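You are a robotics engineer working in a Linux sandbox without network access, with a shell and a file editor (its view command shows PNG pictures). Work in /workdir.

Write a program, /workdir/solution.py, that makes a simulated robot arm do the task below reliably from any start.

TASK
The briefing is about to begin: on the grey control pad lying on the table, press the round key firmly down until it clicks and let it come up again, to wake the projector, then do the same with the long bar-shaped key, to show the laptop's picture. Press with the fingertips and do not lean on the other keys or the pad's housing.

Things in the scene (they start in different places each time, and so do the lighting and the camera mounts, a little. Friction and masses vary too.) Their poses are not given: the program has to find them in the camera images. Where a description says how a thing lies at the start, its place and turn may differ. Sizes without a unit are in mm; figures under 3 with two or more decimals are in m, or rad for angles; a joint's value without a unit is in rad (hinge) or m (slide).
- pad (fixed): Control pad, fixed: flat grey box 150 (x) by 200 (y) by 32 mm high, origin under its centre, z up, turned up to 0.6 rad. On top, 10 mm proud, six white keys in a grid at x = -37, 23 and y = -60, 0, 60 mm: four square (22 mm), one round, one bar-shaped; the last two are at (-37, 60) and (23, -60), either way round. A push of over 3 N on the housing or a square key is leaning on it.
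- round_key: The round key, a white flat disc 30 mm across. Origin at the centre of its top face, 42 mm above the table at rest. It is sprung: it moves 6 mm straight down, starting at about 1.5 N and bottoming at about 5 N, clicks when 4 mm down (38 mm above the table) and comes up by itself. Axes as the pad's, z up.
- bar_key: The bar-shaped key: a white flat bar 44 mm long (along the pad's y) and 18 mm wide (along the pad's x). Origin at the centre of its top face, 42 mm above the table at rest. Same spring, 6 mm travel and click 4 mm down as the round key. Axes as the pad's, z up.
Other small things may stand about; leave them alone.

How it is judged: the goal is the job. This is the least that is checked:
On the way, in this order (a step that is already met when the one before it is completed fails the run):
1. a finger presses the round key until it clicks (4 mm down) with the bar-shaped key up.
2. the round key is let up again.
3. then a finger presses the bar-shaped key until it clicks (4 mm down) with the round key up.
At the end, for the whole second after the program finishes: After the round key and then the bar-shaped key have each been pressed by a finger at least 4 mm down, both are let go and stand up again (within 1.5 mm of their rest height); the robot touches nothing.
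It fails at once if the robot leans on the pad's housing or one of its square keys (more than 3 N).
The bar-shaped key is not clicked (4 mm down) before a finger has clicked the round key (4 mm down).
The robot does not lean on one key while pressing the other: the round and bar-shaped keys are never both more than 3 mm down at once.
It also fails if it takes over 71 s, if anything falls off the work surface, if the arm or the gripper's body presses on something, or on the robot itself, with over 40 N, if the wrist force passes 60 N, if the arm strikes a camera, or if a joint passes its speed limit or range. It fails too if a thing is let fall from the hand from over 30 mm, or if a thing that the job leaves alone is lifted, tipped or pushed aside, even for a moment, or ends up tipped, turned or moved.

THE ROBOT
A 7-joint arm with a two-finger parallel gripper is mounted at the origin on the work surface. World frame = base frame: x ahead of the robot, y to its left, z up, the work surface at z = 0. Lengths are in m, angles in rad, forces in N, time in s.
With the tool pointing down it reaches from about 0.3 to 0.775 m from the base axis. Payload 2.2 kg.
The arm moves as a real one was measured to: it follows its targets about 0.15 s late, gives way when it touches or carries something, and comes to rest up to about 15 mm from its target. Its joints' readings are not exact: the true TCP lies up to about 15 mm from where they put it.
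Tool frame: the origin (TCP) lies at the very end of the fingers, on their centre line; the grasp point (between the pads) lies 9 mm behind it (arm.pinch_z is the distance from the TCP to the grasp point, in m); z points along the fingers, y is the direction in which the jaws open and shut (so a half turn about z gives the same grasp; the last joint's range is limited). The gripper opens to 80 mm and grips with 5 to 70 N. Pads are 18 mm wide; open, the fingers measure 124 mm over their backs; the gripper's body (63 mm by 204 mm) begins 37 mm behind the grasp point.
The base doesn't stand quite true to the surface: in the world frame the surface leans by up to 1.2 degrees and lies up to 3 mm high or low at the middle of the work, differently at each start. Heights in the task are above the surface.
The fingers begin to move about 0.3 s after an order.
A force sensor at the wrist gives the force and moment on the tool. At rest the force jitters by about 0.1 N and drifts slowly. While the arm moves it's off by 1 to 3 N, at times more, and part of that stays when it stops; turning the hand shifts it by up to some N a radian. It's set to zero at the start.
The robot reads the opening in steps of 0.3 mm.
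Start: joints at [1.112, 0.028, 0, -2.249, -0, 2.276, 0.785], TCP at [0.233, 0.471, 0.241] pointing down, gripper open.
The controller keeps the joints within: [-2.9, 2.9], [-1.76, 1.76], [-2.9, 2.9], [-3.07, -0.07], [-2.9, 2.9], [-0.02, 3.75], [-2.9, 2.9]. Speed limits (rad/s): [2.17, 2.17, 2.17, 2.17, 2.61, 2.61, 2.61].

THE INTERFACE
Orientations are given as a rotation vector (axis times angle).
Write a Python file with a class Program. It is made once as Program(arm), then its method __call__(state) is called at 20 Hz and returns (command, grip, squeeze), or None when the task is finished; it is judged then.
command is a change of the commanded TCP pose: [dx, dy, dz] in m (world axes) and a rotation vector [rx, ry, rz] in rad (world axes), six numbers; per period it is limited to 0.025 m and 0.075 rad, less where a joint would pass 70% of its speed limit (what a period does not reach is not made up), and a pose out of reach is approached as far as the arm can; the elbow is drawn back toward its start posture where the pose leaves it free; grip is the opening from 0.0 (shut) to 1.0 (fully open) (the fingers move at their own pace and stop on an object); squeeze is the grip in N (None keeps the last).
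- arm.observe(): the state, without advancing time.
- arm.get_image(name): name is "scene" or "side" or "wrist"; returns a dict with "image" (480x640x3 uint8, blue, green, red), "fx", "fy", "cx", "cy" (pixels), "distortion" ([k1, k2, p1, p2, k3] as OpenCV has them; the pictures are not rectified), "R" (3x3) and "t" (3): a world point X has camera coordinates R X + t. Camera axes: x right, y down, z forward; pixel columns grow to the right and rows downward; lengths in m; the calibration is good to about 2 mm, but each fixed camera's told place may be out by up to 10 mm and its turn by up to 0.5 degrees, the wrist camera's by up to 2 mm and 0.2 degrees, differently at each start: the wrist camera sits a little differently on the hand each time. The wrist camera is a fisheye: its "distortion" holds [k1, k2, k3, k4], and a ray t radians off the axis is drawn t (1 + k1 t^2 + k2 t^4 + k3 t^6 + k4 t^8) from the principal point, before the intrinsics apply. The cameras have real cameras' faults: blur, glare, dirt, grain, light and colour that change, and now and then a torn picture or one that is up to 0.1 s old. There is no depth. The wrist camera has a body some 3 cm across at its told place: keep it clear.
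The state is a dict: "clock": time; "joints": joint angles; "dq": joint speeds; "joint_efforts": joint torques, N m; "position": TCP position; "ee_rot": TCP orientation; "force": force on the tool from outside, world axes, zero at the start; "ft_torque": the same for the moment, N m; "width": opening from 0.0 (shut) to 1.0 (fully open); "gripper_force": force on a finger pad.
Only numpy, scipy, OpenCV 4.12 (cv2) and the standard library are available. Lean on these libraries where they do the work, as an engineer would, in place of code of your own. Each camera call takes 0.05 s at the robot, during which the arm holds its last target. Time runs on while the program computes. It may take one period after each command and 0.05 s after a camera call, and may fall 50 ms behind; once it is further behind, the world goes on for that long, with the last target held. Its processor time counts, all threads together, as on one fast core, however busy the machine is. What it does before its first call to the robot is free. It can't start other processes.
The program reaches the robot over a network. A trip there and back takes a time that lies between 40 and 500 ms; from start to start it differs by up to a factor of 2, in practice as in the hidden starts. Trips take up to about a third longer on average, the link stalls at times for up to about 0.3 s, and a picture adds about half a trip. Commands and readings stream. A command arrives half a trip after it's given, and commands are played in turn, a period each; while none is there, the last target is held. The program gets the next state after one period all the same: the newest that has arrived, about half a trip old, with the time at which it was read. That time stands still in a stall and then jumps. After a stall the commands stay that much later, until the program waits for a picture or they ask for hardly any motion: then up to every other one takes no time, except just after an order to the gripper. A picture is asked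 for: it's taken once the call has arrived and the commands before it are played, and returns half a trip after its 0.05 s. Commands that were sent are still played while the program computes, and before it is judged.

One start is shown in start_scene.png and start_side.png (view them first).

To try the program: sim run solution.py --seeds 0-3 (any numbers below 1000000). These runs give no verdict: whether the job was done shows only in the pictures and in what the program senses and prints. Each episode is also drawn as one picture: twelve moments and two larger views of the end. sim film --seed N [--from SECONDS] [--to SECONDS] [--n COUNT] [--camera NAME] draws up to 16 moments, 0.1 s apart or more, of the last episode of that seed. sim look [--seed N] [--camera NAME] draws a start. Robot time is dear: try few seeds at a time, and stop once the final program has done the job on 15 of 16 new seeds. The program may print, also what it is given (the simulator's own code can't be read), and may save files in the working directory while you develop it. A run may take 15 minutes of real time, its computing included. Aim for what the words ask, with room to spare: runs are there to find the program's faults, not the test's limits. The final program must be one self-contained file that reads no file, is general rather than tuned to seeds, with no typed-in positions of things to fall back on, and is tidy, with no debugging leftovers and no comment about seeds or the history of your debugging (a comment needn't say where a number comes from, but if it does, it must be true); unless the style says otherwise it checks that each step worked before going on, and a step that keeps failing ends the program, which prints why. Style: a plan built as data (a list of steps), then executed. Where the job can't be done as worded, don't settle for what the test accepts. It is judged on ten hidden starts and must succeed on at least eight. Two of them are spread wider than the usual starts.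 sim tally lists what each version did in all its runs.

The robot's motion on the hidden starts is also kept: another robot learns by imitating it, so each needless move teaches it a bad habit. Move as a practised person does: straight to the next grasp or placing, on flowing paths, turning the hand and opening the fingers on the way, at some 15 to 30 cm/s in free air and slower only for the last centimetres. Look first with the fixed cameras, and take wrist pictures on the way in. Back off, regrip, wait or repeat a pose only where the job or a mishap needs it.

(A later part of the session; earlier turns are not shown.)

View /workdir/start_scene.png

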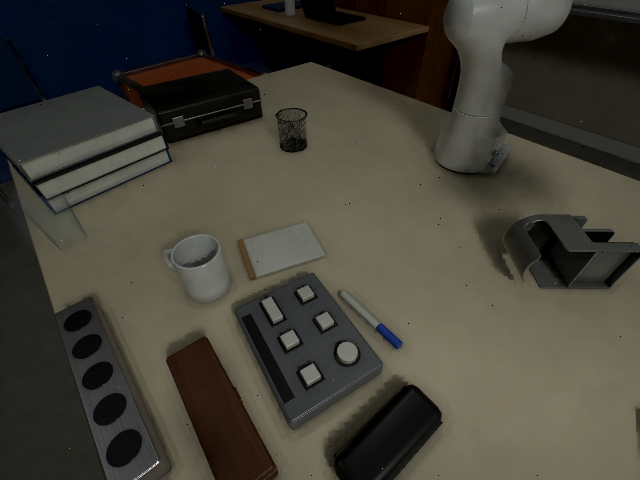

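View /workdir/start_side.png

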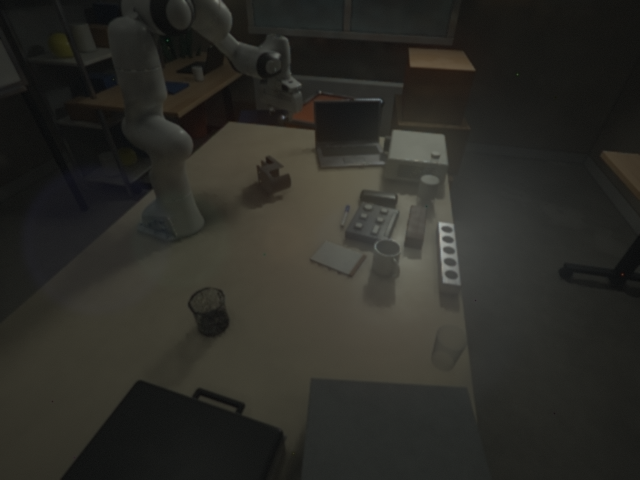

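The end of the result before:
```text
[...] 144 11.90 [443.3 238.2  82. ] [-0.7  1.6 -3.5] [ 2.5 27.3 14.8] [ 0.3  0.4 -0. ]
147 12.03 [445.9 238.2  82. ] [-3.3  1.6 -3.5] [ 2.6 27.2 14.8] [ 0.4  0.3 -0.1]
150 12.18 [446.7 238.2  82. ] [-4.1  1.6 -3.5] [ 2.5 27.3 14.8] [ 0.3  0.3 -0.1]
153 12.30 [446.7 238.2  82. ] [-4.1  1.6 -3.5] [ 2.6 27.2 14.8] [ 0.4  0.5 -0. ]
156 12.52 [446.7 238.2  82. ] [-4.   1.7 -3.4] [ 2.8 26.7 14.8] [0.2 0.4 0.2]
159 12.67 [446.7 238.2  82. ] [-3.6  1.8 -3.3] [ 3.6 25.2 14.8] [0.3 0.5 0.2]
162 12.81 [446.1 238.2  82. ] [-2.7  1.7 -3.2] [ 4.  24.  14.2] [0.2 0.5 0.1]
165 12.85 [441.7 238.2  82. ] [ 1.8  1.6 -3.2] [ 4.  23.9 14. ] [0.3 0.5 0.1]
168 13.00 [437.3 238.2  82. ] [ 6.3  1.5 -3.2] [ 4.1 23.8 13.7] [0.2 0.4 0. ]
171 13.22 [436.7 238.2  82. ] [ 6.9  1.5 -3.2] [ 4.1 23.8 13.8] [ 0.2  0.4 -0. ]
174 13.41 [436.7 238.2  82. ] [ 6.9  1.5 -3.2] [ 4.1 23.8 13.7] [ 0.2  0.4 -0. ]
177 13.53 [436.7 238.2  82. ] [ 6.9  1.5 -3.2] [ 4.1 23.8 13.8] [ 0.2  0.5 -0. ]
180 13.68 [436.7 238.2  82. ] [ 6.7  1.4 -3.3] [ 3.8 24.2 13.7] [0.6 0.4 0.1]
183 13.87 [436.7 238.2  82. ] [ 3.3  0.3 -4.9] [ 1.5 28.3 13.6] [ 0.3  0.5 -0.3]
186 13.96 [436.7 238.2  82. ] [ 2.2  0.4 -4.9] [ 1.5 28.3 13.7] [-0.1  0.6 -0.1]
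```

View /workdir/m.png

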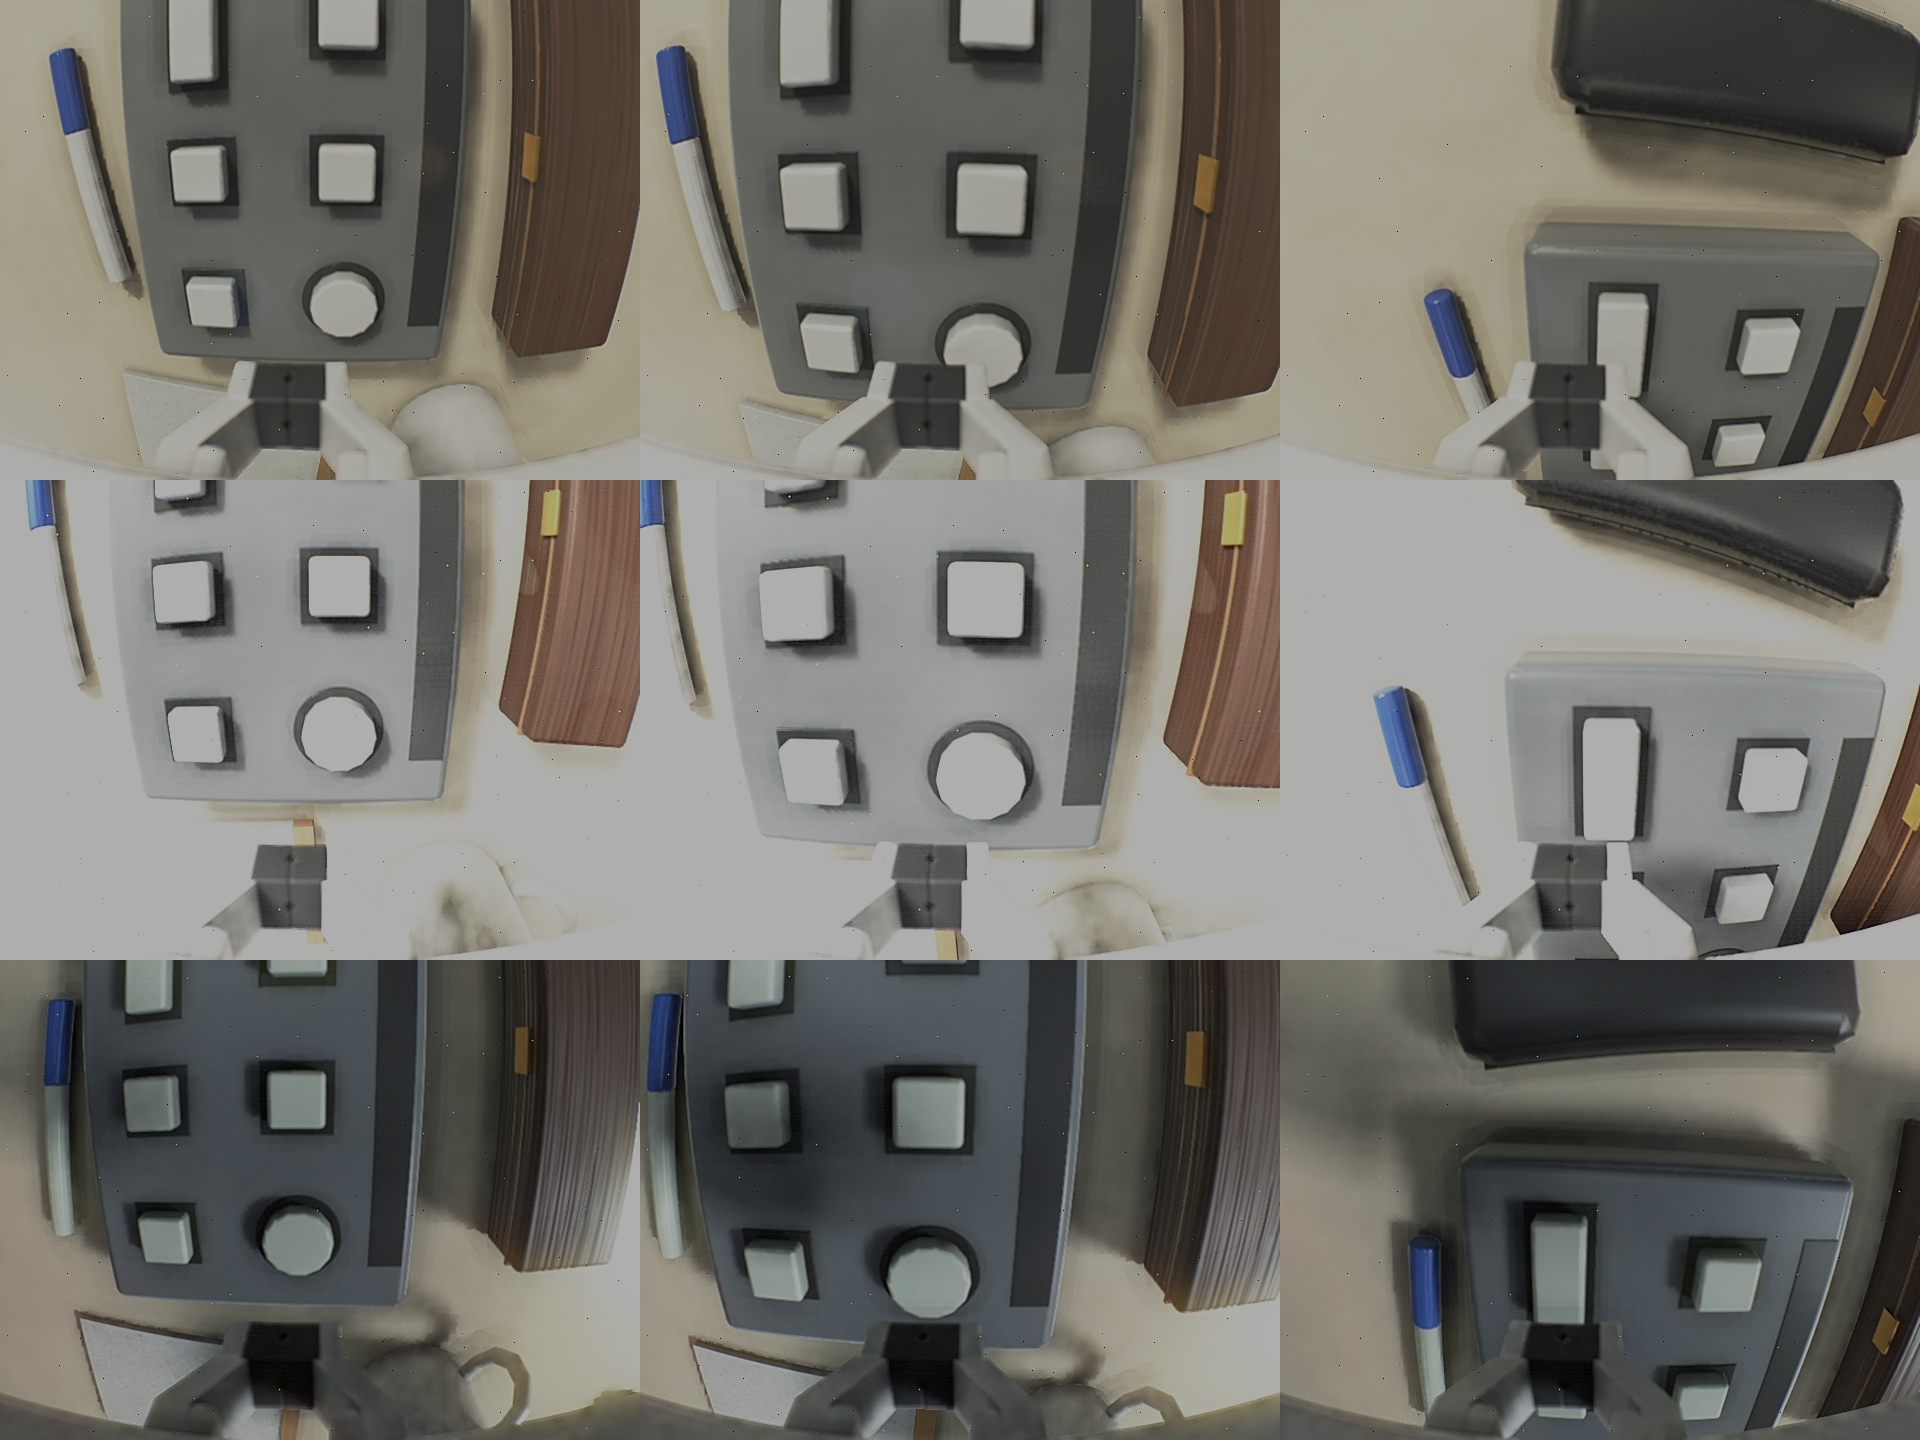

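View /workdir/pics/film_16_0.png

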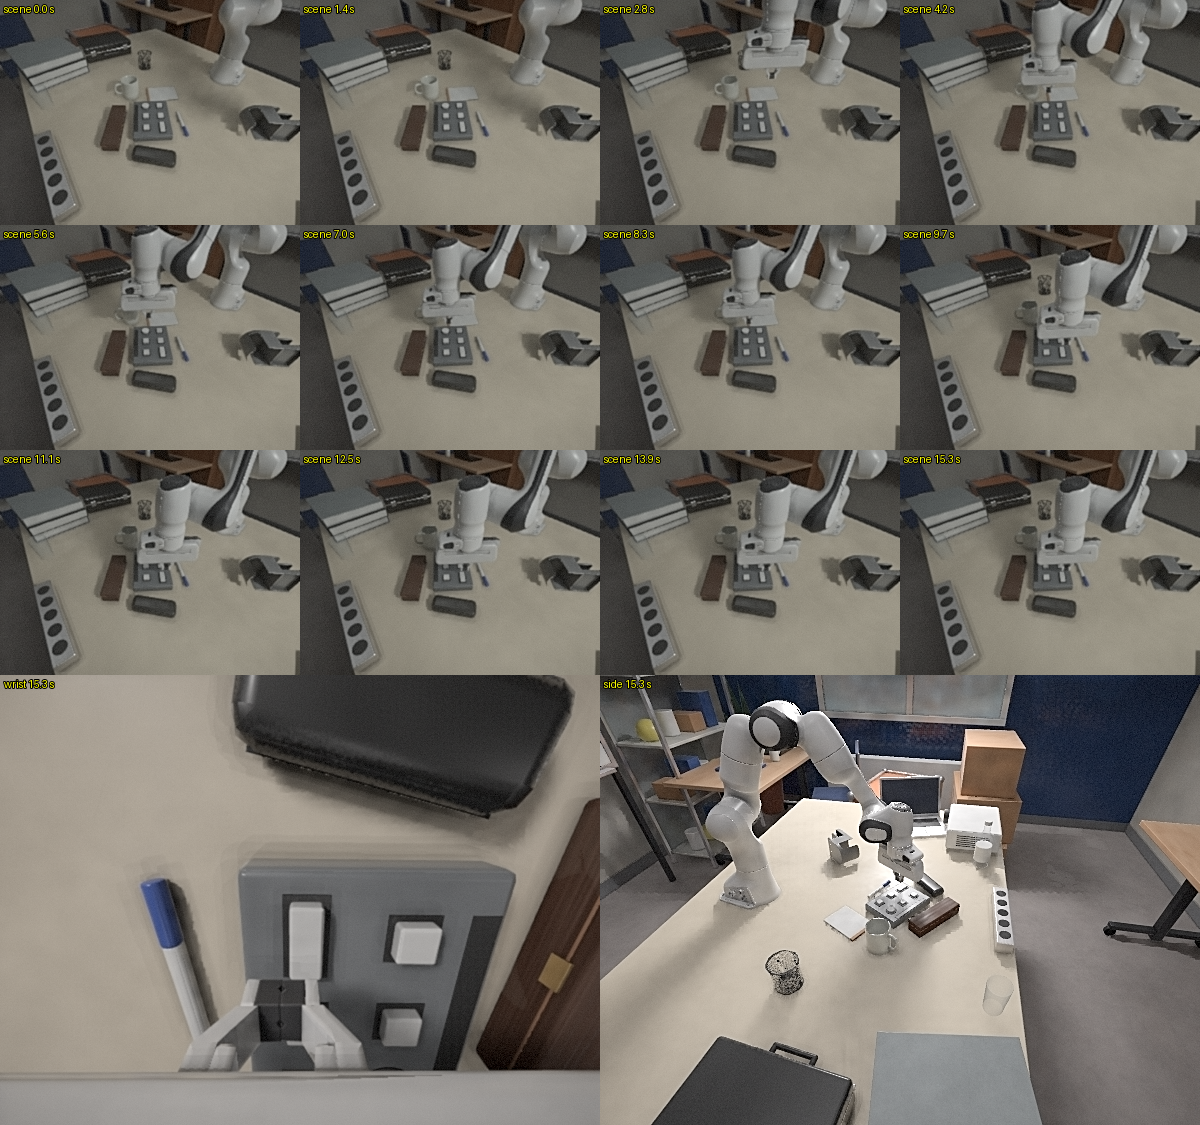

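```bash
cd /workdir; cat > vis.py <<'E'
from dataclasses import dataclass

import cv2
import numpy as np
from scipy.ndimage import map_coordinates
from scipy.optimize import least_squares
from scipy.spatial.transform import Rotation

# ---------------------------------------------------------------- the pad (m)
HOUSING_TOP, KEY_TOP, KEY_TRAVEL = 0.032, 0.042, 0.006
SITES = np.array([[-0.037, 0.060], [0.023, -0.060]])   # of the round and bar keys
SQUARES = [(-0.037, 0.0), (-0.037, -0.060), (0.023, 0.0), (0.023, 0.060)]
BEZEL = 0.004                                          # dark rim around each key
STRIP = ((0.059, 0.0), (0.008, 0.080))                 # dark strip: centre, half size
LAYOUTS = (0, 1)                                       # the site of the round key


@dataclass
class Pad:
    """An estimate of the pad; its origin is lifted to the plane of the key tops."""
    origin: np.ndarray
    angles: np.ndarray      # about x, y, z
    layout: int
    score: float = 0.0

    def to_world(self, points):
        return Rotation.from_euler("xyz", self.angles).apply(points) + self.origin

    def key(self, name):
        site = self.layout if name == "round" else 1 - self.layout
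        return self.to_world([*SITES[site], 0.0])


def key_shapes(layout):
    """(centre, half size, is round) of the round key, the bar and the squares."""
    return ([(SITES[layout], np.array([0.015, 0.015]), True),
             (SITES[1 - layout], np.array([0.009, 0.022]), False)]
            + [(np.array(c), np.array([0.011, 0.011]), False) for c in SQUARES])


def key_outlines(layout):
    """Points on the keys' outlines, their outward normals and their key's index."""
    points, normals, owner = [], [], []
    for index, (centre, half, is_round) in enumerate(key_shapes(layout)):
        if is_round:
            turn = np.linspace(0, 2 * np.pi, 24, endpoint=False)
            n = np.c_[np.cos(turn), np.sin(turn)]
            p = n * half
        else:
            n = np.repeat([[1.0, 0], [0, 1], [-1, 0], [0, -1]], 6, axis=0)
            along = np.tile(np.linspace(-0.75, 0.75, 6), 4)[:, None]
            p = (n + along * n[:, ::-1]) * half
        points.append(centre + p)
        normals.append(n)
        owner += [index] * len(p)
    flat = ((0, 0), (0, 1))
    return np.pad(np.vstack(points), flat), np.pad(np.vstack(normals), flat), np.array(owner)


# ---------------------------------------------------------------- vision
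class View:
    """One calibrated picture."""

    def __init__(self, shot):
        grey = cv2.medianBlur(cv2.cvtColor(shot["image"], cv2.COLOR_BGR2GRAY), 3)
        self.light = np.log(grey.astype(np.float32) + 15)
        self.R, self.t = np.asarray(shot["R"], float), np.asarray(shot["t"], float)
        self.K = np.array([[shot["fx"], 0, shot["cx"]], [0, shot["fy"], shot["cy"]], [0, 0, 1]])
        self.distortion = np.asarray(shot["distortion"], float)
        self.on_wrist = len(self.distortion) == 4
        self.eye = -self.R.T @ self.t
        self.usable = np.zeros(grey.shape, np.uint8)
        self.usable[3:-3, 3:-3] = 1
        if self.on_wrist:
            cv2.fillPoly(self.usable, [HAND_IN_PICTURE], 0)

    def project(self, points):
        lens = cv2.fisheye if self.on_wrist else cv2
        rays = (points @ self.R.T + self.t).reshape(-1, 1, 3)
        pixels = lens.projectPoints(rays, np.zeros(3), np.zeros(3), self.K, self.distortion)[0]
        return pixels.reshape(points.shape[:-1] + (2,))

    def sample(self, pixels):
        """Log brightness at the pixels, and which of them show the scene."""
        pixels = pixels.astype(np.float32)
        return (cv2.remap(self.light, pixels, None, cv2.INTER_LINEAR),
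                cv2.remap(self.usable, pixels, None, cv2.INTER_NEAREST))

    def from_above(self, corner, size, cell, height):
        """Band-passed top view of a level plane, and its mask."""
        coarse = 4
        cols, rows = (np.asarray(size) / (cell * coarse)).astype(int)
        x, y = np.meshgrid(*[(np.arange(n) * coarse + (coarse - 1) / 2) * cell for n in (cols, rows)])
        pixels = self.project(np.dstack([x + corner[0], y + corner[1], np.full_like(x, height)]))
        light, mask = self.sample(cv2.resize(pixels, None, fx=coarse, fy=coarse))
        mask = mask.astype(np.float32)
        return band_pass(light, mask, cell), mask


HAND_IN_PICTURE = np.array([[0, 425], [150, 425], [215, 352], [360, 352], [425, 425],
                            [640, 425], [640, 480], [0, 480]], np.int32)
CELL = 0.003


def band_pass(light, mask, cell):
    def blur(sigma):
        return (cv2.GaussianBlur(light * mask, (0, 0), sigma / cell)
                / (cv2.GaussianBlur(mask, (0, 0), sigma / cell) + 1e-6))
    return (blur(0.002) - blur(0.012)) * mask


def pad_template(layout, yaw):
    """Band-passed drawing of the pad's top, centred on its origin, and its mask."""
    fine, side = 4, 2 * int(0.125 / CELL) + 1
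    turn = Rotation.from_euler("z", yaw).as_matrix()[:2, :2]
    corners = np.array([[-1, -1], [1, -1], [1, 1], [-1, 1]])
    circle = cv2.ellipse2Poly((0, 0), (1000, 1000), 0, 0, 360, 15) / 1000

    def draw(shapes):
        canvas = np.zeros((side * fine, side * fine), np.float32)
        for polygon, shade in shapes:
            pixels = polygon @ turn.T * fine / CELL + (side * fine - 1) / 2
            cv2.fillConvexPoly(canvas, np.rint(pixels).astype(np.int32), shade)
        return cv2.resize(canvas, (side, side), interpolation=cv2.INTER_AREA)

    shapes = [(STRIP[0] + corners * STRIP[1], -0.5)]
    for centre, half, is_round in key_shapes(layout):
        unit = circle if is_round else corners
        shapes += [(centre + unit * (half + BEZEL), -0.5), (centre + unit * half, 0.8)]
    mask = draw([(corners * [0.070, 0.095], 1.0)])
    return band_pass(draw(shapes), mask, CELL), mask


YAWS = np.arange(-0.9, 0.91, 0.06)
TEMPLATES = {(layout, yaw): pad_template(layout, yaw) for layout in LAYOUTS for yaw in YAWS}


def match_pad(view, low, high, heights, yaws):
    """Rough estimates with the origin in the box low..high, the best first."""
    def correlate(a, b):
        return cv2.matchTemplate(a, b, cv2.TM_CCORR)

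    found = []
    margin = (TEMPLATES[0, YAWS[0]][0].shape[0] - 1) / 2 * CELL
    for height in heights:
        top, seen = view.from_above(low - margin, high - low + 2 * margin, CELL, height)
        for yaw in yaws:
            face = TEMPLATES[0, yaw][1]
            energy = correlate(top * top + 0.002, face)
            for layout in LAYOUTS:
                template = TEMPLATES[layout, yaw][0]
                shown = correlate(seen, template * template) + 0.1 * np.sum(template * template)
                _, score, _, at = cv2.minMaxLoc(correlate(top, template) / np.sqrt(energy * shown))
                found.append(Pad(np.r_[low + np.array(at) * CELL, height],
                                 np.array([0.0, 0.0, yaw]), layout, score))
    return sorted(found, key=lambda pad: -pad.score)


def fit_pad(view, pad, height_play):
    """Refine an estimate on the keys' outlines; its score is the share of them met."""
    points, normals, owner = key_outlines(pad.layout)
    # Where a key's flank faces the camera, its outline in the picture is the flank's foot.
    outward = pad.to_world(normals) - pad.origin
    facing = np.sum(outward * (view.eye - pad.to_world(points)), axis=1) > 0
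    points[:, 2] = np.where(facing, HOUSING_TOP - KEY_TOP + 0.001, -0.001)
    tangents = np.cross([0, 0, 1], normals)
    start = pose = np.r_[pad.origin, pad.angles]
    play = np.array([0.03, 0.03, height_play, 0.015, 0.015, 0.1])

    def pixels(pose, points):
        return view.project(Pad(pose[:3], pose[3:], pad.layout).to_world(points))

    for reach in (0.006, 0.003, 0.002):
        here = pixels(pose, points)
        along = pixels(pose, points + 0.001 * tangents) - here
        across = np.c_[along[:, 1], -along[:, 0]] / np.linalg.norm(along, axis=1)[:, None]
        per_mm = np.sum(across * (pixels(pose, points + 0.001 * normals) - here), axis=1)
        step = across * per_mm[:, None] * 1000
        offsets = np.linspace(-reach, reach, 41)
        light, seen = view.sample(here[:, None] + offsets[:, None] * step[:, None])
        drop = -cv2.GaussianBlur(np.gradient(light, offsets, axis=1), (0, 0), 1.5, sigmaY=0.01)
        seen = seen.all(axis=1)
        good = seen & (drop.max(axis=1) > 25)
        if good.sum() < 24:
            return Pad(pad.origin, pad.angles, pad.layout, 0.0)
        edges = here + offsets[drop.argmax(axis=1), None] * step

        def misses(pose):
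            return np.sum((pixels(pose, points) - edges) * across, axis=1) / np.maximum(abs(per_mm), 1)

        pose = least_squares(lambda p: np.r_[misses(p)[good] / 0.5, (p - start) / play],
                             pose, loss="cauchy", x_scale=play, max_nfev=10).x
    met = good & (abs(misses(pose)) < 0.8)
    r = Pad(pose[:3], pose[3:], pad.layout, met.sum() / seen.sum())
    r.dbg = (edges, here, met, seen, owner)
    return r
E
cat > t.py <<'E'
from vis import *
import pickle,glob,time
np.set_printoptions(precision=1,suppress=True,linewidth=200)
cv2.setNumThreads(1)
def sh(p): return f'L{p.layout} {p.origin*1e3} {p.angles*1e3} {p.score:.2f}'
for f in sorted(glob.glob('data/g_*')):
  for n in ['scene','side']:
    t=time.process_time();v=View(pickle.load(open(f,'rb'))[n])
    o=match_pad(v,np.array([.3,-.35]),np.array([.8,.4]),[KEY_TOP-.003],YAWS);b=o[0];t1=time.process_time()-t
    r=fit_pad(v,b,.002);t2=time.process_time()-t-t1
    ol=[x for x in o if x.layout!=b.layout][0]
    print(n,sh(b),'| oth %.2f %.2f'%(ol.score,fit_pad(v,ol,.002).score),'else %.2f'%[x for x in o if np.linalg.norm(x.origin-b.origin)>.03][0].score,'|',sh(r),'t %.2f %.2f'%(t1,t2))
rows=[]
for f in sorted(glob.glob('data/p_*')):
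    log,pics=pickle.load(open(f,'rb'));l,yaw,xy=pics[0];print(pics[0]);row=[]
    for c,st,n in pics[1:]:
        t=time.process_time();v=View(c)
        o=match_pad(v,xy-.045,xy+.045,KEY_TOP+np.arange(-.024,.025,.012),YAWS[abs(YAWS-yaw)<.06]);b=o[0];t1=time.process_time()-t
        r=fit_pad(v,b,.02);t2=time.process_time()-t-t1
        ol=[x for x in o if x.layout!=b.layout][0]
        print(sh(b),'| oth %.2f %.2f'%(ol.score,fit_pad(v,ol,.02).score),'|',sh(r),r.key('round')*1e3,r.key('bar')*1e3,'t %.2f %.2f'%(t1,t2))
        im=c['image'].copy();e,h,m,s,_=r.dbg
        cv2.polylines(im,[HAND_IN_PICTURE],True,(255,0,0))
        for a,k in zip(e[s],m[s]):cv2.circle(im,tuple(np.rint(a).astype(int)),2,(0,255,0) if k else (0,0,255),-1)
        row.append(im)
    rows.append(np.hstack([row[0],row[2],row[3]]))
cv2.imwrite('m.png',np.vstack(rows))
E
python3 t.py
```

View /workdir/m.png

```text
scene L1 [528.  22.  39.] [   0.    0. -600.] 0.62 | oth 0.50 0.69 else 0.37 | L1 [532.   24.7  48.8] [   3.8   23.4 -583.2] 0.92 t 0.15 0.05
side L1 [531.  34.  39.] [   0.    0. -600.] 0.25 | oth 0.25 0.42 else 0.25 | L1 [531.3  44.8  39.5] [   6.3   19.1 -576.7] 0.47 t 0.14 0.05
scene L1 [504. 208.  39.] [  0.   0. 540.] 0.64 | oth 0.49 0.71 else 0.35 | L1 [496.3 203.3  36.5] [  8.5  15.5 540.9] 1.00 t 0.13 0.04
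side L1 [498. 199.  39.] [  0.   0. 540.] 0.61 | oth 0.55 0.90 else 0.29 | L1 [496.5 207.3  38. ] [ -7.1   6.7 529.1] 0.99 t 0.13 0.04
scene L1 [588. -83.  39.] [  0.   0. 120.] 0.58 | oth 0.49 0.76 else 0.33 | L1 [585.8 -88.4  37.5] [ -2.3 -19.7 102.2] 0.99 t 0.14 0.03
side L1 [591. -95.  39.] [  0.   0. 120.] 0.47 | oth 0.38 0.69 else 0.22 | L1 [585.8 -62.   11.2] [37.9 -6.8 93.2] 0.88 t 0.13 0.04
scene L1 [528.   4.  39.] [   0.    0. -480.] 0.68 | oth 0.56 0.71 else 0.36 | L1 [518.3  -7.9  29.5] [  11.8   11.8 -487.4] 0.94 t 0.16 0.06
side L1 [537.  -5.  39.] [   0.    0. -480.] 0.51 | oth 0.43 0.80 else 0.24 | L1 [529.1  28.8  14.7] [  59.4   -4.4 -506. ] 0.92 t 0.17 0.06
scene L1 [576. -38.  39.] [   0.    0. -480.] 0.60 | oth 0.49 0.74 else 0.32 | L1 [579.5 -31.8  48.8] [ -19.5   16.8 -500. ] 0.99 t 0.16 0.04
side L1 [579. -29.  39.] [   0.    0. -480.] 0.36 | oth 0.30 0.62 else 0.23 | L1 [577.3 -19.6  38.5] [  13.1   -4.1 -498.3] 0.66 t 0.13 0.06
scene L0 [540. 154.  39.] [   0.    0. -240.] 0.66 | oth 0.51 0.74 else 0.35 | L0 [540.4 154.1  45.7] [   5.8    9.7 -249.9] 1.00 t 0.13 0.04
side L0 [531. 169.  39.] [   0.    0. -240.] 0.52 | oth 0.47 0.92 else 0.29 | L0 [529.9 175.9  39.2] [  27.2    7.8 -257.6] 1.00 t 0.13 0.04
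scene L0 [648.  34.  39.] [   0.    0. -120.] 0.63 | oth 0.51 0.71 else 0.28 | L0 [646.8  34.7  42.8] [  -5.8   16.1 -141.8] 0.95 t 0.13 0.03
side L0 [648.  46.  39.] [   0.    0. -180.] 0.52 | oth 0.45 0.95 else 0.24 | L0 [647.6  53.8  38.6] [   5.6   16.8 -145.4] 0.99 t 0.14 0.04
scene L1 [585. 172.  39.] [   0.    0. -360.] 0.67 | oth 0.53 0.56 else 0.42 | L1 [587.1 172.2  43.6] [   1.7   -1.7 -330. ] 0.88 t 0.13 0.04
side L0 [606.  61.  39.] [  0.   0. 600.] 0.26 | oth 0.26 0.44 else 0.24 | L0 [607.4  64.3  38.7] [-13.7  -2.  613.3] 0.34 t 0.13 0.04
scene L0 [600.  91.  39.] [  0.   0. 360.] 0.58 | oth 0.42 0.72 else 0.28 | L0 [597.2  88.7  38.7] [ -9.5   4.8 347.4] 1.00 t 0.13 0.03
side L0 [591.  82.  39.] [  0.   0. 360.] 0.35 | oth 0.31 0.48 else 0.22 | L0 [591.1  91.2  38.9] [ 12.2   0.4 341.2] 0.60 t 0.12 0.04
scene L0 [483.  49.  39.] [  0.   0. 360.] 0.55 | oth 0.42 0.76 else 0.36 | L0 [480.   46.5  38.8] [  2.7  12.5 333.9] 1.00 t 0.17 0.05
side L0 [480.  49.  39.] [  0.   0. 300.] 0.61 | oth 0.54 0.86 else 0.28 | L0 [477.4  55.6  38.5] [  8.6  14.2 332.4] 0.95 t 0.17 0.06
scene L1 [585. -89.  39.] [   0.    0. -420.] 0.65 | oth 0.54 0.75 else 0.33 | L1 [583.5 -93.1  39.5] [  -0.    16.2 -426.1] 0.98 t 0.16 0.05
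side L1 [579. -80.  39.] [   0.    0. -420.] 0.43 | oth 0.33 0.54 else 0.22 | L1 [577.  -70.5  39.3] [  46.6    3.9 -431. ] 0.57 t 0.13 0.04
scene L0 [507.  97.  39.] [   0.    0. -540.] 0.65 | oth 0.52 0.70 else 0.32 | L0 [499.7  90.9  33.6] [ -15.4    2.6 -560.4] 0.92 t 0.13 0.03
side L0 [504. 100.  39.] [   0.    0. -540.] 0.55 | oth 0.45 0.81 else 0.33 | L0 [501.9 109.9  37.2] [   6.4  -43.7 -571. ] 0.95 t 0.12 0.04
(1, np.float64(-0.4999999999999998), array([0.5, 0. ]))
L1 [528.  -16.8  42. ] [   0.    0. -480.] 0.73 | oth 0.59 0.67 | L1 [528.  -16.9  45.8] [   8.7   -8.3 -509.7] 0.97 [518.8 -80.5  45.5] [524.9  53.6  46.1] t 0.13 0.02
L1 [528.  -16.8  42. ] [   0.    0. -480.] 0.72 | oth 0.59 0.67 | L1 [528.  -17.   45.8] [   7.8   -8.2 -509.2] 0.97 [518.8 -80.6  45.5] [524.9  53.4  45.9] t 0.13 0.02
L1 [528.  -16.8  42. ] [   0.    0. -480.] 0.71 | oth 0.59 0.76 | L1 [528.2 -16.9  45.7] [   5.2  -11.1 -508.2] 0.99 [519.1 -80.5  45.7] [525.   53.6  45.6] t 0.14 0.02
L1 [525.  -16.8  42. ] [   0.    0. -540.] 0.68 | oth 0.51 0.62 | L1 [526.4 -15.5  48.9] [  -4.8    7.4 -518.5] 1.00 [516.6 -79.   49. ] [524.   54.9  48.9] t 0.14 0.02
L1 [525.  -16.8  42. ] [   0.    0. -540.] 0.67 | oth 0.51 0.68 | L1 [526.5 -15.4  48.9] [  -4.     5.9 -517.3] 1.00 [516.8 -78.9  49. ] [524.   55.   48.9] t 0.18 0.02
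L1 [525.  -16.8  42. ] [   0.    0. -540.] 0.66 | oth 0.50 0.78 | L1 [526.5 -15.3  48.9] [  -2.9    6.7 -518. ] 1.00 [516.7 -78.8  48.9] [524.   55.1  49. ] t 0.20 0.04
(1, np.float64(-0.5999999999999999), array([0.5, 0. ]))
L1 [541.6  23.9  54. ] [   0.    0. -600.] 0.50 | oth 0.43 0.75 | L1 [541.   23.1  50.9] [   3.2   -4.7 -597.9] 0.95 [526.2 -39.4  50.8] [544.2  93.6  50.9] t 0.17 0.03
L1 [541.6  23.9  54. ] [   0.    0. -600.] 0.50 | oth 0.41 0.76 | L1 [540.9  22.9  50.8] [   3.8   -4.4 -597.8] 0.99 [526.2 -39.6  50.6] [544.1  93.3  50.8] t 0.15 0.02
L1 [541.6  20.9  42. ] [   0.    0. -600.] 0.47 | oth 0.41 0.82 | L1 [541.2  23.   51.1] [   6.6   -3.8 -596.3] 0.99 [526.6 -39.5  50.8] [544.3  93.5  51.4] t 0.15 0.03
L1 [541.6  17.9  42. ] [   0.    0. -540.] 0.59 | oth 0.47 0.66 | L1 [540.1  24.   52.5] [   3.2    4.1 -598.1] 1.00 [525.3 -38.6  52.3] [543.3  94.4  52.9] t 0.15 0.03
L1 [541.6  17.9  42. ] [   0.    0. -540.] 0.59 | oth 0.47 0.65 | L1 [540.2  24.   52.1] [   7.9    0.9 -596.5] 1.00 [525.5 -38.6  51.6] [543.3  94.4  52.6] t 0.15 0.02
L1 [541.6  17.9  42. ] [   0.    0. -540.] 0.59 | oth 0.46 0.66 | L1 [540.2  24.   52.2] [   8.1    1.8 -597. ] 1.00 [525.5 -38.6  51.7] [543.3  94.4  52.7] t 0.15 0.03
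(1, np.float64(0.5500000000000012), array([0.5, 0.2]))
L1 [498.6 200.4  42. ] [  0.   0. 540.] 0.72 | oth 0.58 0.68 | L1 [498.7 202.2  48. ] [ -9.1   8.2 521.2] 0.99 [548.5 161.6  48.4] [436.8 235.8  47.8] t 0.13 0.02
L1 [498.6 200.4  42. ] [  0.   0. 540.] 0.72 | oth 0.58 0.69 | L1 [498.7 202.   48. ] [ -5.7   6.3 520.5] 0.98 [548.5 161.4  48.2] [436.8 235.7  47.9] t 0.13 0.02
L1 [498.6 200.4  42. ] [  0.   0. 540.] 0.69 | oth 0.55 0.74 | L1 [498.7 202.6  48.4] [ -6.2   3.8 522.5] 0.98 [548.6 162.1  48.7] [436.7 236.1  48.2] t 0.14 0.02
L1 [501.6 200.4  42. ] [  0.   0. 540.] 0.64 | oth 0.45 0.62 | L1 [497.8 202.4  48.8] [ -3.7  -3.3 522. ] 0.95 [547.7 161.8  49.1] [435.8 235.9  48.5] t 0.13 0.03
L1 [501.6 200.4  42. ] [  0.   0. 540.] 0.63 | oth 0.44 0.69 | L1 [497.8 202.5  48.7] [ -5.5  -3.7 524.9] 0.91 [547.8 162.1  49.1] [435.7 235.9  48.2] t 0.14 0.02
L1 [501.6 200.4  42. ] [  0.   0. 540.] 0.62 | oth 0.43 0.78 | L1 [497.8 202.4  48.4] [ -0.9  -1.4 523.9] 0.98 [547.7 162.   48.5] [435.8 235.9  48.3] t 0.15 0.03
```

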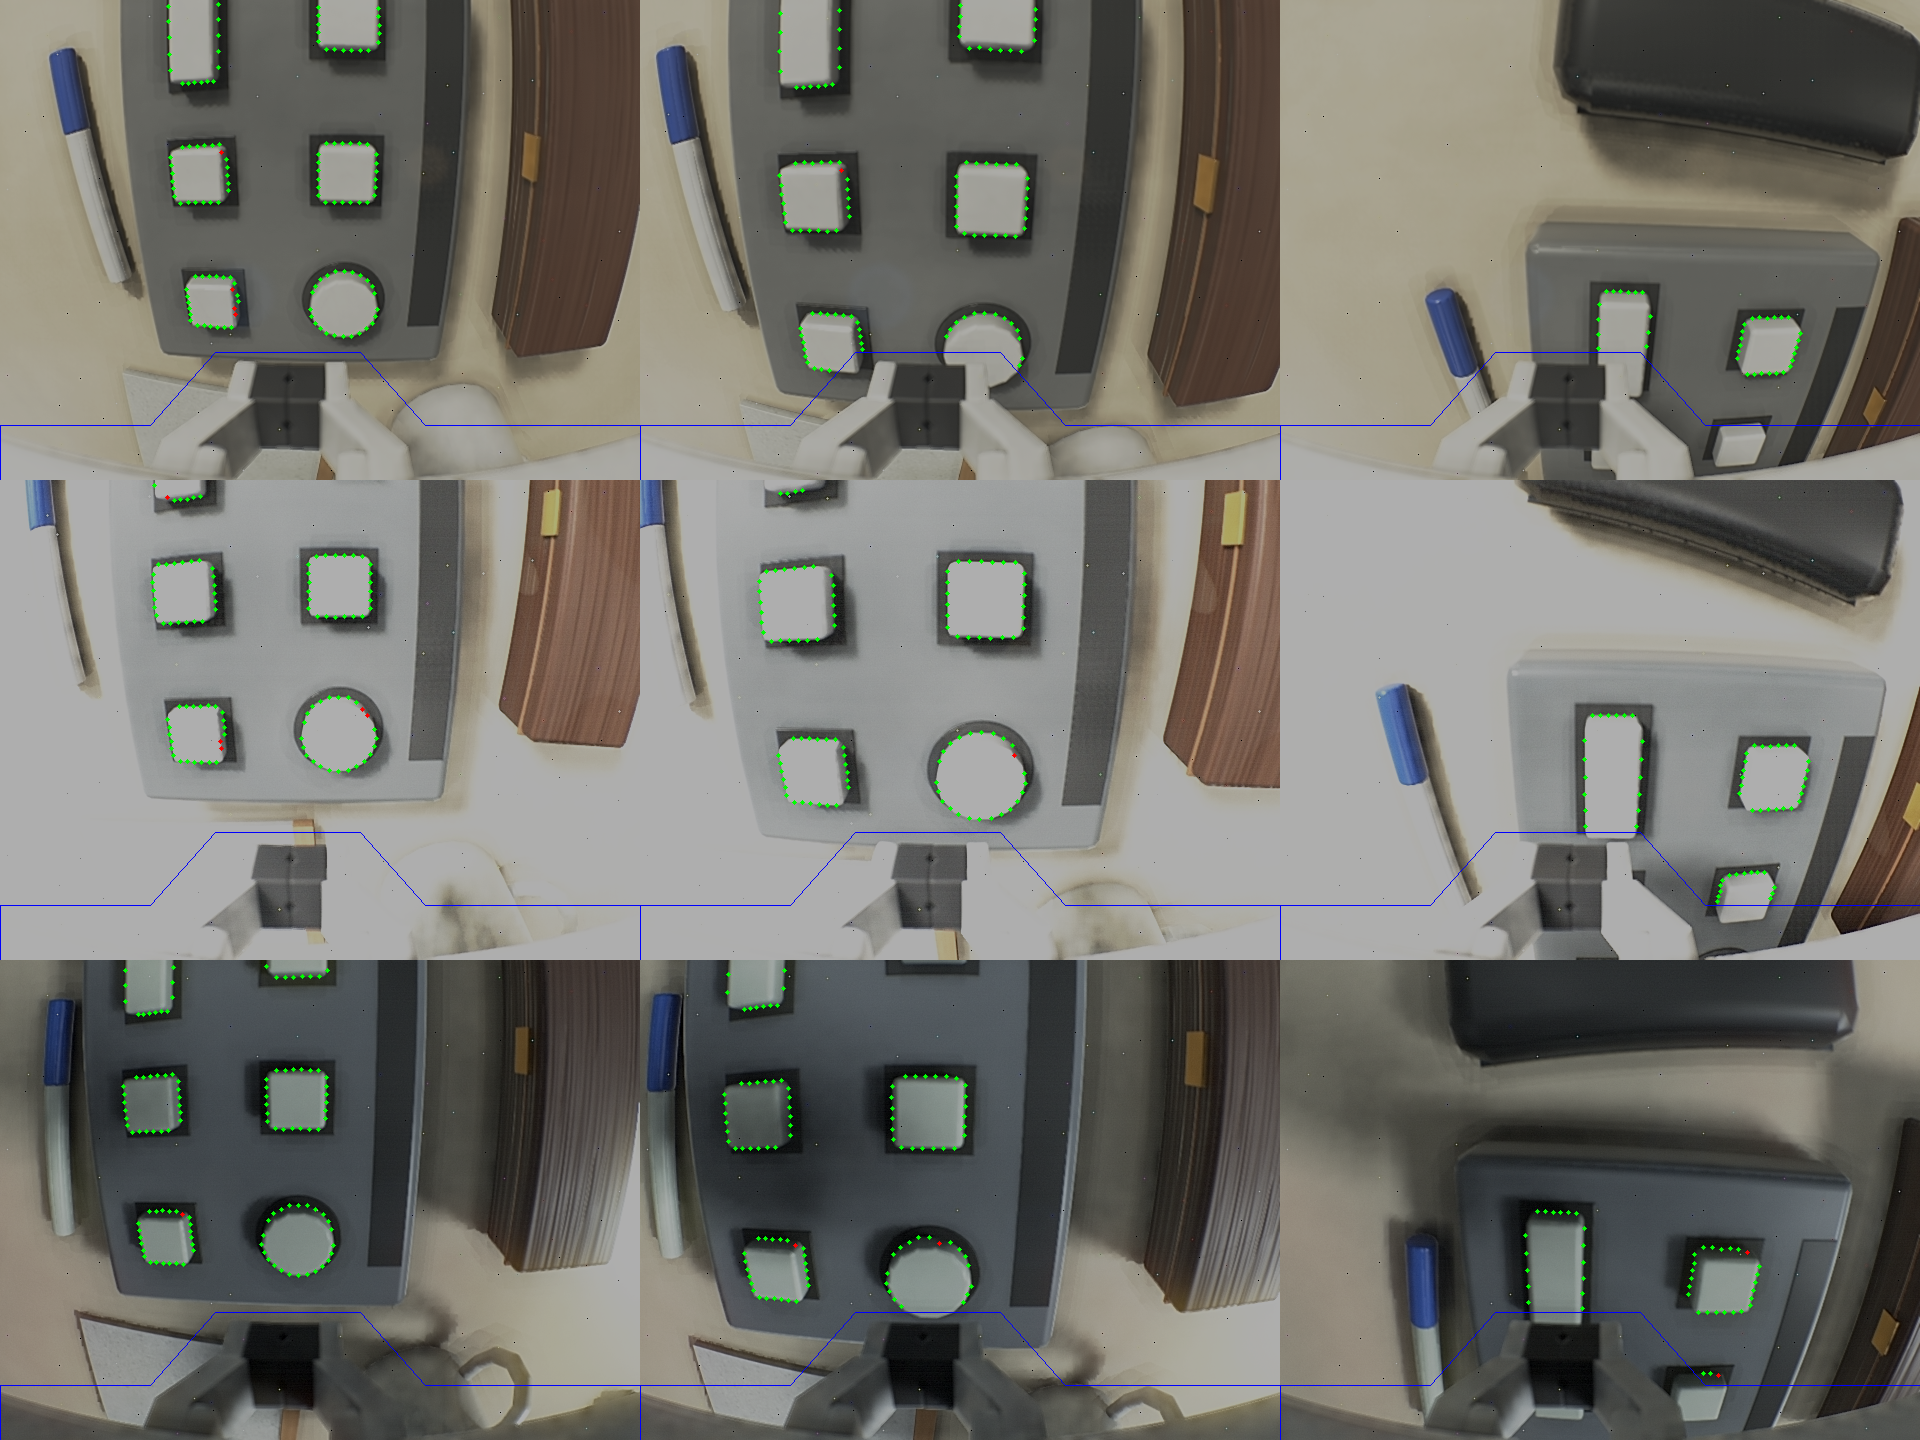

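```bash
cd /workdir; python3 - <<'E'
v=open('vis.py').read()
head='''"""Press the control pad's round key, then its bar key, with the shut fingertips.

A fixed camera finds the pad. One wrist picture on the way in places the keys in the
frame of the arm's own readings, which cancels most of their error. Each press is
judged by the wrist force and by how far the fingertips sank.
"""
'''
v=head+v
v=v.replace("import numpy as np\nfrom scipy.ndimage import map_coordinates\n","import numpy as np\nfrom scipy.interpolate import BPoly\n")
hand=v[v.index("HAND_IN_PICTURE = "):v.index("def band_pass")]
v=v.replace(hand,'')
v=v.replace("vision\nclass View",'''vision
CELL = 0.003                                           # pixel size of the top views
YAWS = np.arange(-0.9, 0.91, 0.06)                     # turns of the pad that are tried
SEARCH_BOX = np.array([[0.30, -0.35], [0.80, 0.40]])   # the table within reach
HAND_IN_PICTURE = np.array([[0, 440], [160, 440], [215, 352], [360, 352], [415, 440],
                            [640, 440], [640, 480], [0, 480]], np.int32)


class View''')
v=v.replace("YAWS = np.arange(-0.9, 0.91, 0.06)\nTEMPL","TEMPL")
v=v[:v.index("def fit_pad")]+'''def fit_pad(view, pad):
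    """Refine an estimate on the keys' outlines; its score is the share of them met."""
    points, normals, owner = key_outlines(pad.layout)
    # Where a key's flank faces the camera, its outline in the picture is the flank's foot.
    outward = pad.to_world(normals) - pad.origin
    facing = np.sum(outward * (view.eye - pad.to_world(points)), axis=1) > 0
    points[:, 2] = np.where(facing, HOUSING_TOP - KEY_TOP + 0.001, -0.001)
    tangents = np.cross([0, 0, 1], normals)
    start = pose = np.r_[pad.origin, pad.angles]
    play = np.array([0.03, 0.03, 0.03, 0.01, 0.01, 0.1])

    def pixels(pose, points):
        return view.project(Pad(pose[:3], pose[3:], pad.layout).to_world(points))

    for reach in (0.006, 0.003, 0.002):
        # Across each outline, look for the steepest drop from white key to dark rim.
        here = pixels(pose, points)
        along = pixels(pose, points + 0.001 * tangents) - here
        across = np.c_[along[:, 1], -along[:, 0]] / np.linalg.norm(along, axis=1)[:, None]
        per_mm = np.sum(across * (pixels(pose, points + 0.001 * normals) - here), axis=1)
        step = across * per_mm[:, None] * 1000
        offsets = np.linspace(-reach, reach, 41)
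        light, seen = view.sample(here[:, None] + offsets[:, None] * step[:, None])
        drop = -gaussian_filter1d(light, 1.5, axis=1, order=1) / (offsets[1] - offsets[0])
        seen = seen.all(axis=1)
        good = seen & (drop.max(axis=1) > 25)
        if good.sum() < 24:
            return Pad(pad.origin, pad.angles, pad.layout, 0.0)
        edges = here + offsets[drop.argmax(axis=1), None] * step

        def misses_mm(pose):
            return np.sum((pixels(pose, points) - edges) * across, axis=1) / np.maximum(abs(per_mm), 1)

        def residuals(pose):
            return np.r_[np.arctan(misses_mm(pose)[good] / 0.7) * 2, (pose - start) / play]

        pose = least_squares(residuals, pose, x_scale=play, max_nfev=10).x

    met = good & (abs(misses_mm(pose)) < 0.8)
    telling = seen & (owner < 2)       # only the round key and the bar tell the layout
    score = min(met[seen].mean(), met[telling].sum() / max(telling.sum(), 12))
    return Pad(pose[:3], pose[3:], pad.layout, score)


def sight_pad(view, rough):
    """The pad as a wrist picture shows it, near a rough estimate."""
    centre = rough.origin[:2]
    guesses = match_pad(view, centre - 0.045, centre + 0.045,
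                        rough.origin[2] + np.array([-0.015, 0.0, 0.015]),
                        YAWS[abs(YAWS - rough.angles[2]) < 0.07])
    fits = []
    for guess in guesses[:8]:
        fits.append(fit_pad(view, guess))
        if fits[-1].score > 0.85:
            break
    return max(fits, key=lambda pad: pad.score)


# ---------------------------------------------------------------- motion
PERIOD = 0.05
UP = np.array([0.0, 0.0, 1.0])
CRUISE, ACCELERATION = 0.28, 0.6
SQUEEZE = 40.0

# Heights of the fingertips above a key's top.
LOOK_HEIGHT = 0.070         # the wrist picture is taken here
CREEP_HEIGHT = 0.025        # straight down and slowly from here
GATE_HEIGHT = 0.007         # no lower until the readings show them over the key
CLEAR_HEIGHT = 0.060        # where the hand ends
PRESS_DEPTH = 0.016         # key travel plus what the arm gives way under a firm press
DEEPEST = 0.040

CREEP_SPEED, LEAN_SPEED = 0.028, 0.006
AIM_TOLERANCE = 0.004
TOUCH_FORCE, FIRM_FORCE = 1.2, 8.0
TRIES = 3


def timed_curve(controls, end_speed=0.0):
    """Points, a period apart, on a Bezier curve, and the share of its length each is at."""
    curve = BPoly(np.array(controls)[:, None], [0, 1])
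    u = np.linspace(0, 1, 300)
    first, second = curve(u, 1), curve(u, 2)
    bend = np.linalg.norm(np.cross(first, second), axis=1) / (np.linalg.norm(first, axis=1) ** 3 + 1e-12)
    steps = np.linalg.norm(np.diff(curve(u), axis=0), axis=1)
    length = np.r_[0, np.cumsum(steps)]
    limit = np.minimum(CRUISE ** 2, ACCELERATION / (bend + 1e-6))     # on the speed squared
    limit[0], limit[-1] = 0.0, end_speed ** 2
    speed = np.sqrt(np.min(limit + 2 * ACCELERATION * abs(length[:, None] - length), axis=1))
    times = np.r_[0, np.cumsum(2 * steps / (speed[1:] + speed[:-1] + 1e-9))]
    ticks = np.linspace(0, times[-1], int(np.ceil(times[-1] / PERIOD)) + 1)[1:]
    return curve(np.interp(ticks, times, u)), np.interp(ticks, times, length) / length[-1]


def pressing_turn(pad):
    """Fingers down and the gripper's long body along the pad's x: so it hardly overhangs
    the pad's ends, and the wrist camera looks along the rows of keys."""
    return Rotation.from_euler("xz", [np.pi, pad.angles[2] + np.pi / 2])


# ---------------------------------------------------------------- the job
PLAN = [
    ("find_pad",),
    ("reach_over", "round"),
    ("sight_keys",),
    ("press", "round"),
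    ("press", "bar"),
    ("withdraw",),
]


class StepFailed(Exception):
    """A step kept failing; the message says why."""


class Program:
    """Runs PLAN. Each step is a generator that yields one command a period."""

    def __init__(self, arm):
        self.arm = arm
        self.state = None
        self.target = self.turn = None      # the commanded pose
        self.offset = np.zeros(3)           # commanded less read position, in free air
        self.free_force = 0.0               # vertical force read in free air
        self.pad = None
        self.held_key = None                # the top of the key the fingertips are on
        self.commands = self.execute(PLAN)

    def __call__(self, state):
        self.state = state
        if self.target is None:
            self.target = np.array(state["position"], float)
            self.turn = Rotation.from_rotvec(state["ee_rot"])
        return next(self.commands, None)

    def execute(self, plan):
        for name, *arguments in plan:
            try:
                yield from getattr(self, name)(*arguments)
            except StepFailed as why:
                print(f"Stopped at {' '.join([name, *arguments])}: {why}")
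                if self.held_key is not None:
                    yield from self.lift()
                return
        print("Both keys were pressed and let up.")

    # ---- readings and commands
    @property
    def position(self):
        return np.asarray(self.state["position"], float)

    @property
    def push(self):
        return self.state["force"][2] - self.free_force

    def command(self, target, turn=None):
        turn = self.turn if turn is None else turn
        change = np.r_[target - self.target, (turn * self.turn.inv()).as_rotvec()]
        self.target, self.turn = target, turn
        return change, 0.0, SQUEEZE

    def hold(self, seconds):
        for _ in range(round(seconds / PERIOD)):
            yield self.command(self.target)

    def follow(self, controls, turn=None, end_speed=0.0):
        """Move along a Bezier curve from the commanded pose, turning on the way."""
        start = self.turn
        swing = np.zeros(3) if turn is None else (turn * start.inv()).as_rotvec()
        for point, share in zip(*timed_curve([self.target, *controls], end_speed)):
            yield self.command(point, Rotation.from_rotvec(swing * share) * start)

    def lift(self):
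        clear = np.r_[self.target[:2], self.held_key[2] + self.offset[2] + CLEAR_HEIGHT]
        yield from self.follow([clear])

    # ---- steps
    def find_pad(self):
        for camera in ("scene", "side") * TRIES:
            view = View(self.arm.get_image(camera))
            self.pad = match_pad(view, *SEARCH_BOX, [KEY_TOP - 0.003], YAWS)[0]
            if self.pad.score > 0.42:
                return
            yield from self.hold(PERIOD)
        raise StepFailed("the fixed cameras do not show the pad")

    def reach_over(self, name):
        """Sweep in high above the things on the table, shutting the fingers on the way."""
        goal = self.pad.key(name) + LOOK_HEIGHT * UP
        way = (goal - self.target) * [1, 1, 0]
        yield from self.follow([self.target + 0.4 * way, goal - 0.1 * way + 0.08 * UP, goal],
                               pressing_turn(self.pad))

    def sight_keys(self):
        for attempt in range(TRIES + 1):
            if attempt:     # another viewpoint moves glare and dirt off the keys
                yield from self.follow([self.target + self.turn.apply([-0.015, 0, -0.012])])
            yield from self.hold(0.15)
            shot = self.arm.get_image("wrist")
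            self.state = self.arm.observe()
            pad = sight_pad(View(shot), self.pad)
            if pad.score > 0.6:
                break
        else:
            raise StepFailed("the wrist camera does not show the keys")
        if self.state["width"] > 0.1:
            raise StepFailed("the fingers did not shut")
        self.pad = pad
        self.offset = self.target - self.position
        self.free_force = self.state["force"][2]

    def press(self, name):
        key = self.pad.key(name)
        yield from self.swoop_to(key)
        yield from self.line_up(key)
        yield from self.push_down(key)

    def withdraw(self):
        yield from self.lift()
        for _ in range(round(3.0 / PERIOD)):
            if self.position[2] > self.held_key[2] + CREEP_HEIGHT and self.push < FIRM_FORCE / 2:
                return
            yield from self.hold(PERIOD)
        raise StepFailed("the fingertips did not come clear of the key")

    # ---- the parts of a press
    def swoop_to(self, key):
        """Come down over the key, in one arc from the key before if one is held."""
        goal = key + self.offset + CREEP_HEIGHT * UP
        controls = [goal + 0.028 * UP, goal]
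        if self.held_key is not None:
            controls.insert(0, self.target + 0.075 * UP)
        yield from self.follow(controls, pressing_turn(self.pad), CREEP_SPEED)

    def line_up(self, key):
        """Creep down until the readings, which come late, show the fingertips free and
        over the key; steer out what the joints' friction leaves."""
        for _ in range(round(8.0 / PERIOD)):
            miss = (key - self.position) * [1, 1, 0]
            height = self.position[2] - key[2]
            if 0 < height < CREEP_HEIGHT + 0.005 and np.linalg.norm(miss) < 0.03:
                if np.linalg.norm(miss) < AIM_TOLERANCE and self.push < FIRM_FORCE / 2:
                    self.held_key = key
                    return
                self.offset = self.offset + 0.9 * PERIOD * miss
            target = key + self.offset + GATE_HEIGHT * UP
            target[2] = max(target[2], self.target[2] - CREEP_SPEED * PERIOD)
            yield self.command(target)
        raise StepFailed("the fingertips did not settle over the key")

    def push_down(self, key):
        """Push until the force is well over what bottoms the key."""
        top = key[2] + self.offset[2]
        firm = 0
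        while firm < 2:
            depth = top - self.target[2]
            if depth > DEEPEST:
                raise StepFailed("no key was felt")
            speed = CREEP_SPEED if depth < PRESS_DEPTH else LEAN_SPEED
            yield self.command(self.target - speed * PERIOD * UP)
            firm = firm + 1 if self.push > FIRM_FORCE else 0
        print(f"sank {1000 * (key[2] - self.position[2]):.1f} mm, {self.push:.1f} N")
'''
v=v.replace("from scipy.optimize","from scipy.ndimage import gaussian_filter1d\nfrom scipy.optimize")
open('solution.py','w').write(v)
E
cat > tail.txt <<'E'

import pickle,time
_P=Program
class _Arm:
    def __init__(s,a,o): s.a=a;s.o=o
    def observe(s): return s.a.observe()
    def get_image(s,n):
        c=s.a.get_image(n);s.o.pics.append((n,c,len(s.o.log)));return c
class Program(_P):
    def __init__(s,arm):
        s.log=[];s.pics=[];s.ph='';s.key=None;super().__init__(_Arm(arm,s))
    def swoop_to(s,k):
        s.ph='swoop';s.key=k;yield from super().swoop_to(k)
    def line_up(s,k):
        s.ph='line';yield from super().line_up(k)
    def push_down(s,k):
        s.ph='push';yield from super().push_down(k)
    def withdraw(s):
        s.ph='out';yield from super().withdraw()
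    def __call__(s,st):
        r=super().__call__(st)
        s.log.append((dict(st),s.target.copy(),s.ph,s.key,s.offset.copy(),s.free_force))
        if r is None:
            f=f'data/r_{time.time_ns()}.pkl';print(f,s.pad)
            pickle.dump((s.log,s.pics,dict(s.pad.__dict__)),open(f,'wb'))
        return r
E
cat > tr.py <<'E'
import pickle,sys,numpy as np
np.set_printoptions(precision=1,suppress=True,linewidth=200,floatmode='fixed')
log,pics,pad=pickle.load(open(sys.argv[1],'rb'))
for i,(st,t,ph,k,off,ff) in enumerate(log):
    if k is not None and (i%int(sys.argv[2])==0): print(i,'%.2f'%st['clock'],ph,'cmd',(t-k)*1e3,'pos',(st['position']-k)*1e3,'F',st['force'])
E
cat solution.py tail.txt > dev.py; sim run dev.py --seeds 0-1
```

```text
seed 0: ran (12.48 s, 0.14 s of it while the program computed)
  peaks (forces smoothed over 0.04 s; joint_speed as a share of its limit): {'wrist_N': 19.17, 'joint_speed': 0.28}
  printed:
    sank 6.9 mm, 12.8 N
    sank 5.9 mm, 12.5 N
    Both keys were pressed and let up.
    data/r_1799222425293097297.pkl Pad(origin=array([0.54122229, 0.02327593, 0.05117686]), angles=array([ 0.00616778, -0.00482426, -0.59921551]), layout=1, score=np.float64(0.8846153846153846))
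seed 1: ran (12.76 s, 0.17 s of it while the program computed)
  peaks (forces smoothed over 0.04 s; joint_speed as a share of its limit): {'wrist_N': 18.79, 'joint_speed': 0.44}
  printed:
    sank 6.6 mm, 13.0 N
    sank 5.4 mm, 14.1 N
    Both keys were pressed and let up.
    data/r_1799222424771926661.pkl Pad(origin=array([0.49883257, 0.20245664, 0.04815698]), angles=array([-0.0082475 ,  0.00784497,  0.51910748]), layout=1, score=np.float64(0.9714285714285714))
seed 0 drawn, picture: /workdir/pics/film_18_0.png
seed 1 drawn, picture: /workdir/pics/film_18_1.png
2 run
```

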